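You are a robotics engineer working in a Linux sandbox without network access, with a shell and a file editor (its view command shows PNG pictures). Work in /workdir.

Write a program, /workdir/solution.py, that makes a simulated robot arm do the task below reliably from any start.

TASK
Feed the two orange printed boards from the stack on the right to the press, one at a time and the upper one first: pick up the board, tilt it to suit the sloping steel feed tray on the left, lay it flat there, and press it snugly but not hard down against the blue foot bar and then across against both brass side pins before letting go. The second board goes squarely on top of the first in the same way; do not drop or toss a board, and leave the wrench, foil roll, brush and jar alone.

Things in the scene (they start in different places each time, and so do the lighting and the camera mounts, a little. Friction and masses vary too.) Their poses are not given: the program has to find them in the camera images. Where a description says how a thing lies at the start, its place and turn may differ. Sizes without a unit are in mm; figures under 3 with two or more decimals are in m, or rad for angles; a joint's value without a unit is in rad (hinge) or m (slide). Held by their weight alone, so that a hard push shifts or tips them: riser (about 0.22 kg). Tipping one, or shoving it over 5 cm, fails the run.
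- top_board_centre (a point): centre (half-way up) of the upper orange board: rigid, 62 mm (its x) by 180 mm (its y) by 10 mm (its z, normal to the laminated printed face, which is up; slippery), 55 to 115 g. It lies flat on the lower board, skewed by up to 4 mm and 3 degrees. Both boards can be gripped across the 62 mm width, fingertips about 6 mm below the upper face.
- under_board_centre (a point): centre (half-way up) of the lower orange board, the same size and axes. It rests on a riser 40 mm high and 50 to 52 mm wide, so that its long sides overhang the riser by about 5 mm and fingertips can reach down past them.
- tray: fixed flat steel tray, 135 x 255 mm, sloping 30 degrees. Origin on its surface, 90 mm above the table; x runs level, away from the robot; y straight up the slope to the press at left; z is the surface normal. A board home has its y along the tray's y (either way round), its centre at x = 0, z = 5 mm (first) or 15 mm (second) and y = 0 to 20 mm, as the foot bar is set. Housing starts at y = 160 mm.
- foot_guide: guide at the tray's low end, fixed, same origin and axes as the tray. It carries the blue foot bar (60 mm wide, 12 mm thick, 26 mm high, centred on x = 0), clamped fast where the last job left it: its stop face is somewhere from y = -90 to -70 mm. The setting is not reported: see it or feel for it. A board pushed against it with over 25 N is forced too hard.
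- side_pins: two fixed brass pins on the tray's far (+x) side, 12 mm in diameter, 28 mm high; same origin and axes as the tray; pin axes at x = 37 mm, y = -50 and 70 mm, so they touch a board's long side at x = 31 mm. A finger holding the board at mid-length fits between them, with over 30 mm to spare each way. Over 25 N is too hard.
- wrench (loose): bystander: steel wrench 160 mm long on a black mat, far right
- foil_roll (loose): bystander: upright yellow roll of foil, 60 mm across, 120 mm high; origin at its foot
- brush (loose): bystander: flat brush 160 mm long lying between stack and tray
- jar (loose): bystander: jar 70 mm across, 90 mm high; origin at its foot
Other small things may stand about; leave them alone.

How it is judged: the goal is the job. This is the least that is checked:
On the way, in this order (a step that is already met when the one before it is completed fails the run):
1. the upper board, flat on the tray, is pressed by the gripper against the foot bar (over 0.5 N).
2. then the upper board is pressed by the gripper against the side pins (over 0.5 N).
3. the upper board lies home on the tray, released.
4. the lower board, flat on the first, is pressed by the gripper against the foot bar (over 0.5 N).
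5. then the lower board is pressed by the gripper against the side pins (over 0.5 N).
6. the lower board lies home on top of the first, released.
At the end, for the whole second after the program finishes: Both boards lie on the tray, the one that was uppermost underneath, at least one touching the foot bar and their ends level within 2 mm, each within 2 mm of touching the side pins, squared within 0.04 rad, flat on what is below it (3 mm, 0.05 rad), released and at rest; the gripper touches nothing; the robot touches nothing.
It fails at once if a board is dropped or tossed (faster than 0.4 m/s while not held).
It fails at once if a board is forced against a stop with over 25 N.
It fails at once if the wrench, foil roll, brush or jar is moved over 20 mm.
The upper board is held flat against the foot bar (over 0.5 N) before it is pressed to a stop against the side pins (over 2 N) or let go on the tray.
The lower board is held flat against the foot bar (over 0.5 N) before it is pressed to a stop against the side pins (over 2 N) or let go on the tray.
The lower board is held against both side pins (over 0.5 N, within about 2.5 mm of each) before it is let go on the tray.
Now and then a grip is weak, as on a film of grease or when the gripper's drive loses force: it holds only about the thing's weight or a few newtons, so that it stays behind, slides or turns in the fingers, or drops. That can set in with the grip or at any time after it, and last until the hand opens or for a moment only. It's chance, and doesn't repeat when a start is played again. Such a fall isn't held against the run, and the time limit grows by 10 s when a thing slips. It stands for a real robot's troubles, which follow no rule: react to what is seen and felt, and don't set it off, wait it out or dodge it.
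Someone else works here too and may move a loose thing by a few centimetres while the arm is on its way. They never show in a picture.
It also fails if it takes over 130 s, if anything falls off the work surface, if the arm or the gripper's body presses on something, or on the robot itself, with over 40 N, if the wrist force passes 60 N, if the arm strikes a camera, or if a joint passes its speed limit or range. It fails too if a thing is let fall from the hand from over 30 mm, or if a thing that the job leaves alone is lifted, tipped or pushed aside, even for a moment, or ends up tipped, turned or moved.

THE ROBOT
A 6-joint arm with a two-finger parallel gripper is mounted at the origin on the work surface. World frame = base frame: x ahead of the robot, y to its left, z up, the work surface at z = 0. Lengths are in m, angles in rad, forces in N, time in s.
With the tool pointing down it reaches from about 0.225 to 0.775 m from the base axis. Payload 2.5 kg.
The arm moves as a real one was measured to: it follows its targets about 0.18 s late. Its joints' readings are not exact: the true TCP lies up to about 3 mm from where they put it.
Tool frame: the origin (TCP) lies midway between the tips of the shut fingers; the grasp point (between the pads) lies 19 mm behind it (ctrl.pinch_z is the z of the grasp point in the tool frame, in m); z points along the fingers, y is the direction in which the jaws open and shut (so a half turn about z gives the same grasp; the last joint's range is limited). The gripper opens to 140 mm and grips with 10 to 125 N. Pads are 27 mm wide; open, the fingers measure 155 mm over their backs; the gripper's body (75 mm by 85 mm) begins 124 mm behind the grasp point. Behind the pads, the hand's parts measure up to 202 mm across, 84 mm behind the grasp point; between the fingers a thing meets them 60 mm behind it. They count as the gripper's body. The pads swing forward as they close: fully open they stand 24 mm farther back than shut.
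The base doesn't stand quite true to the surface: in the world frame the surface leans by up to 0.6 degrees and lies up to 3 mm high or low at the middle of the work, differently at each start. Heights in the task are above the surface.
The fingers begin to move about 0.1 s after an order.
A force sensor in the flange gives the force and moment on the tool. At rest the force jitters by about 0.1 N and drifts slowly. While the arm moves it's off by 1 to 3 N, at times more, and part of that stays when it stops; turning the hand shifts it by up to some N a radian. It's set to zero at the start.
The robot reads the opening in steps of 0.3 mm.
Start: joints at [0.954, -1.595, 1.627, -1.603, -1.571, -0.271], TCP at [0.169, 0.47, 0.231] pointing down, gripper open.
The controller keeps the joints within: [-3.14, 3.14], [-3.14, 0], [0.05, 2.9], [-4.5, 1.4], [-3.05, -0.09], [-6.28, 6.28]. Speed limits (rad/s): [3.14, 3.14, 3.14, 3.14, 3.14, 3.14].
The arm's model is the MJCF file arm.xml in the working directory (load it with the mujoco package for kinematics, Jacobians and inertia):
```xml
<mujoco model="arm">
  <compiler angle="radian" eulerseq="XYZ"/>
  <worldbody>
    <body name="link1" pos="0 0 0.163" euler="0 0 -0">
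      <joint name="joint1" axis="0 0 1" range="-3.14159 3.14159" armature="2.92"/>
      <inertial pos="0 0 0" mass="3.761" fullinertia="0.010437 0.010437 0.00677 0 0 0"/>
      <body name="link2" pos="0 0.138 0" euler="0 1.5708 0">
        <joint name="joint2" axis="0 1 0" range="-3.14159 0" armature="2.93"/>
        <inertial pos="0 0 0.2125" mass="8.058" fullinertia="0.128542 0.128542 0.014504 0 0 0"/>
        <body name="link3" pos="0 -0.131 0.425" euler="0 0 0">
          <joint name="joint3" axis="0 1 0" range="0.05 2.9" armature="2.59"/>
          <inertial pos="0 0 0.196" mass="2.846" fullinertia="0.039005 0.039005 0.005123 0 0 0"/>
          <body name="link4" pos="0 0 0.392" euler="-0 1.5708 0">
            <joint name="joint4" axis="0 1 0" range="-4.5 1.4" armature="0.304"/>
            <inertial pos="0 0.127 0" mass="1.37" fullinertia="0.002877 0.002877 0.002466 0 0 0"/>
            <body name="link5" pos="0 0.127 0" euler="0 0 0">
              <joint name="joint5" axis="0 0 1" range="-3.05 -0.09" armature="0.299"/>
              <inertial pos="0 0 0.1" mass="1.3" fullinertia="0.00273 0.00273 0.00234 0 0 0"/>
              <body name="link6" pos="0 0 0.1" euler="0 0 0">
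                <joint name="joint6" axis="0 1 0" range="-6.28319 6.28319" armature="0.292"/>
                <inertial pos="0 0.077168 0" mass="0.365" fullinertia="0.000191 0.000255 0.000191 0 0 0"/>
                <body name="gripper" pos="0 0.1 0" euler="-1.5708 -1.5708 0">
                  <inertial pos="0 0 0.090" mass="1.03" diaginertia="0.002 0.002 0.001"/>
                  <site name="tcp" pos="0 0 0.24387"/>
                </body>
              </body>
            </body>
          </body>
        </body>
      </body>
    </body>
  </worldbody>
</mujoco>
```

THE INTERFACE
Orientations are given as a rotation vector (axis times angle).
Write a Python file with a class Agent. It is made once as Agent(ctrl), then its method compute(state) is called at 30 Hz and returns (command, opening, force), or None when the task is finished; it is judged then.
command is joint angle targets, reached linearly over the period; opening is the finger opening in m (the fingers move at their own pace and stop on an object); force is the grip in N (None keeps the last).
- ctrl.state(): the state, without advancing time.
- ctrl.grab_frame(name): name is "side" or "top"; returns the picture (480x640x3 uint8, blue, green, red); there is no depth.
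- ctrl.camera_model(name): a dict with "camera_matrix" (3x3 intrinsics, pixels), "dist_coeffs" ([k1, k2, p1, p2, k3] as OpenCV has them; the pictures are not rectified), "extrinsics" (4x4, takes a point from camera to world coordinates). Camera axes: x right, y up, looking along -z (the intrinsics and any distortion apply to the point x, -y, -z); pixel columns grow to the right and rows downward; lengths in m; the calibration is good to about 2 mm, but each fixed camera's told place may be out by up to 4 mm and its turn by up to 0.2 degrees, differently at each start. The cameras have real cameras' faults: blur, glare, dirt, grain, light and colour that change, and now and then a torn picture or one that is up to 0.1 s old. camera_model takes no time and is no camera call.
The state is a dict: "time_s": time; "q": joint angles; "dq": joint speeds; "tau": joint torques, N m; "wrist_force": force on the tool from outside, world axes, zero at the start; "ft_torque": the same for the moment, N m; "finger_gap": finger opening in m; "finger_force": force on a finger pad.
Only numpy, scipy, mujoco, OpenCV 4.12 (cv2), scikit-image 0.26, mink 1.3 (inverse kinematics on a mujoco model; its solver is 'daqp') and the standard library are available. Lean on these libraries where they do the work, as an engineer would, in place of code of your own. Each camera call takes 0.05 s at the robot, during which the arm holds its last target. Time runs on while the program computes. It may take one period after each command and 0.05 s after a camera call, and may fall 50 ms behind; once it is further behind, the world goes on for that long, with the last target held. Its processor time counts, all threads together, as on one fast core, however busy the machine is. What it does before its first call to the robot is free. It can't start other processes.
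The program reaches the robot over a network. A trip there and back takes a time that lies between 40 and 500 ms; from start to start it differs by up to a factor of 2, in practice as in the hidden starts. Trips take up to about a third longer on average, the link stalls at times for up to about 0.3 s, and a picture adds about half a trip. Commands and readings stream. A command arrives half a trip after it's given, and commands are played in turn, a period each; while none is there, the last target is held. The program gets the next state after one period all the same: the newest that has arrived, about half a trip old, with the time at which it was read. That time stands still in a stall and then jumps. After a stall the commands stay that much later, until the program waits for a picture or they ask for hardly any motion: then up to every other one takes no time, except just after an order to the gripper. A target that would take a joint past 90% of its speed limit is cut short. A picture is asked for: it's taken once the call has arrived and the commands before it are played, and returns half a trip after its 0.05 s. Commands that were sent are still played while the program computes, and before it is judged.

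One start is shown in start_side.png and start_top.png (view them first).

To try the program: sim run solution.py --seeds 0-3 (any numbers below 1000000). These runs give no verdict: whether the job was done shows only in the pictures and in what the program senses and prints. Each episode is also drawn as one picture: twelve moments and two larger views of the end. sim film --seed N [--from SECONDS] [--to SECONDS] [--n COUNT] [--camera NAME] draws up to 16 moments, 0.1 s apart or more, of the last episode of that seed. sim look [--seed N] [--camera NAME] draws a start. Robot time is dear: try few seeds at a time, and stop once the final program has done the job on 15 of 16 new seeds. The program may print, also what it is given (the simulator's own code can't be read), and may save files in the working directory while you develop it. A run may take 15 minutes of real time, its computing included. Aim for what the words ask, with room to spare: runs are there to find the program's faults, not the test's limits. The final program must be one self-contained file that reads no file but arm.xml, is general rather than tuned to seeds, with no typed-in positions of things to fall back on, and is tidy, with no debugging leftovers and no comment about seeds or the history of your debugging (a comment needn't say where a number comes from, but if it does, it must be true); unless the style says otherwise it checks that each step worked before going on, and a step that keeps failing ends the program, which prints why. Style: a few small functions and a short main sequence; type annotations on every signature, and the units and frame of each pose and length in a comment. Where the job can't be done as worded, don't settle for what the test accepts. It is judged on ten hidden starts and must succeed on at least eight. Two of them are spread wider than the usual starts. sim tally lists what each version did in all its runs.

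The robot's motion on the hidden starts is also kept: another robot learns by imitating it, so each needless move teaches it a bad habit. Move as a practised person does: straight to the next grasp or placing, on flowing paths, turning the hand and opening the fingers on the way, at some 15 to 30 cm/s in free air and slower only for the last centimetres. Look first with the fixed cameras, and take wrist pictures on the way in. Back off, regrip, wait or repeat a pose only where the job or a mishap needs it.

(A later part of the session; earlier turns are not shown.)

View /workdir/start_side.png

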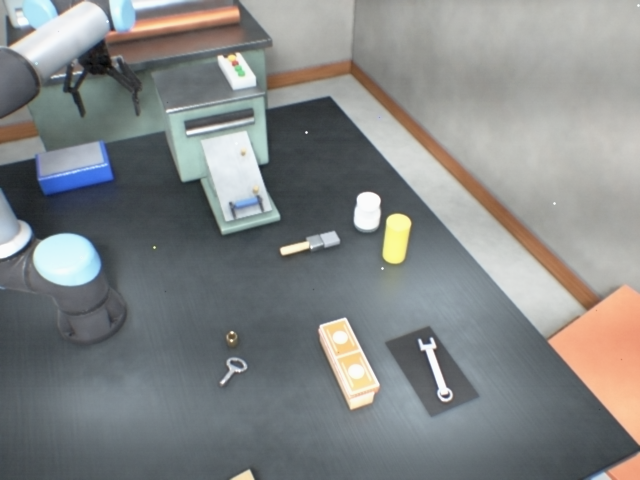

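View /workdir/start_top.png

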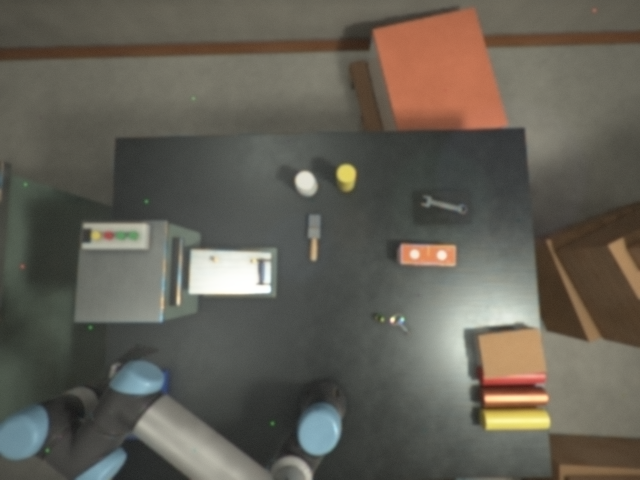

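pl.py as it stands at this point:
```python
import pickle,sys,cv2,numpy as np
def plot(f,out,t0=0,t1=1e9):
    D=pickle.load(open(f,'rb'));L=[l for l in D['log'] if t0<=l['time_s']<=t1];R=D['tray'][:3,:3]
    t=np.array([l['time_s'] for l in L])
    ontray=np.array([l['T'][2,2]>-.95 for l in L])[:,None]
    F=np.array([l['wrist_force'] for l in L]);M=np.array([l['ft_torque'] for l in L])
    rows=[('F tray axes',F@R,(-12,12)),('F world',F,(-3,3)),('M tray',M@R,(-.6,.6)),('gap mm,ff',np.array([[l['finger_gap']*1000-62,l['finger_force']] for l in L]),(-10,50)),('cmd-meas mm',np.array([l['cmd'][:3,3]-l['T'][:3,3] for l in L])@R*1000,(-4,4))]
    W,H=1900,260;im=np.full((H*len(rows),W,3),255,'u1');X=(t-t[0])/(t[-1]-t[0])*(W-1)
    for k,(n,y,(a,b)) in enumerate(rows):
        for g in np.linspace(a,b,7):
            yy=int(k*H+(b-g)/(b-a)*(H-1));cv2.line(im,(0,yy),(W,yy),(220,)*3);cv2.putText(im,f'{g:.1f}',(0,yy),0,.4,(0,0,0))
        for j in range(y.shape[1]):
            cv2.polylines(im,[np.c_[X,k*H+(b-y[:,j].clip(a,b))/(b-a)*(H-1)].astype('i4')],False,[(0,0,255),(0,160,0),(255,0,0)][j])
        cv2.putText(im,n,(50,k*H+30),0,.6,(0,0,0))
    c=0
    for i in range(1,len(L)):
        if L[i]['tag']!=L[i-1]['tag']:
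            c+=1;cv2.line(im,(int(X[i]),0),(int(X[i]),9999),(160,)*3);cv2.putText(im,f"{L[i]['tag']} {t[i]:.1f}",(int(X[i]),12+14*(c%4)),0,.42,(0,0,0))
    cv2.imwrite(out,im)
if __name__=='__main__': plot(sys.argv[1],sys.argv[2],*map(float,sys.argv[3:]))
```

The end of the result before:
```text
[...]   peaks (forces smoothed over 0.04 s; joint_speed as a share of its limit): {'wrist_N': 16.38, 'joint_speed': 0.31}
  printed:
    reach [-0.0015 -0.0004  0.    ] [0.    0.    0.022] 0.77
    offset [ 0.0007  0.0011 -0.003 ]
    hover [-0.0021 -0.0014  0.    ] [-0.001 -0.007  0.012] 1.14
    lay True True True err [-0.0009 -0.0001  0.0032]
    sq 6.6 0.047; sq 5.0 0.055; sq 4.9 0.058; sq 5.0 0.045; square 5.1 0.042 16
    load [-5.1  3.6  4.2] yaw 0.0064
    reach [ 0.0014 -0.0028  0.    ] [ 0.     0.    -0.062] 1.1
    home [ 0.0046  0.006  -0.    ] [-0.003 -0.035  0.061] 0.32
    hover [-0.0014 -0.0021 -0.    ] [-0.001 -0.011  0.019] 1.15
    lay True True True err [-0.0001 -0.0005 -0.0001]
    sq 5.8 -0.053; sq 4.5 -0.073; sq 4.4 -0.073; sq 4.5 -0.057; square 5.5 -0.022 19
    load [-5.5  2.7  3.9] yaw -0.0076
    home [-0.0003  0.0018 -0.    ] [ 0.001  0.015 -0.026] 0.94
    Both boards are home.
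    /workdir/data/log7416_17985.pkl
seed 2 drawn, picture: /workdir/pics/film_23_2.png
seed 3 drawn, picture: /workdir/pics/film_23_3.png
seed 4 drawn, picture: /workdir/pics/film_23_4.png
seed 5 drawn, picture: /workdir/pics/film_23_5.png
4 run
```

```bash
cd /workdir; python pl.py data/run3.pkl pics/p0.png; cat > pv.py <<'E'
import pickle,sys,cv2,numpy as np
rows=[]
for s in sys.argv[1:]:
    D=pickle.load(open(f'data/run{s}.pkl','rb'));r=[]
    P=[p for p in D['pics'][2:] if p[1]=='side']
    for t,n,im,c,T in P[:8]:
        for X in ([T[:3,3]] if T[2,3]>.1 or r==[] else [T[:3,3],D['tray'][:3,3]]):
            E=c['extrinsics'];p=(X-E[:3,3])@E[:3,:3];K=c['camera_matrix'];x,y=int(K[0,2]-K[0,0]*p[0]/p[2]),int(K[1,2]+K[0,0]*p[1]/p[2])+10
            a=cv2.getRectSubPix(im,(100,130),(x,y)).astype(float);r.append(cv2.resize((a/a.max()*255).astype('u1'),None,fx=3,fy=3,interpolation=cv2.INTER_CUBIC))
    rows.append(np.hstack(r))
w=max(r.shape[1] for r in rows)
cv2.imwrite('pics/pv.png',np.vstack([np.pad(r,((0,0),(0,w-r.shape[1]),(0,0))) for r in rows]))
E
python pv.py 2 3 4 5
```

View /workdir/pics/p0.png

View /workdir/pics/pv.png

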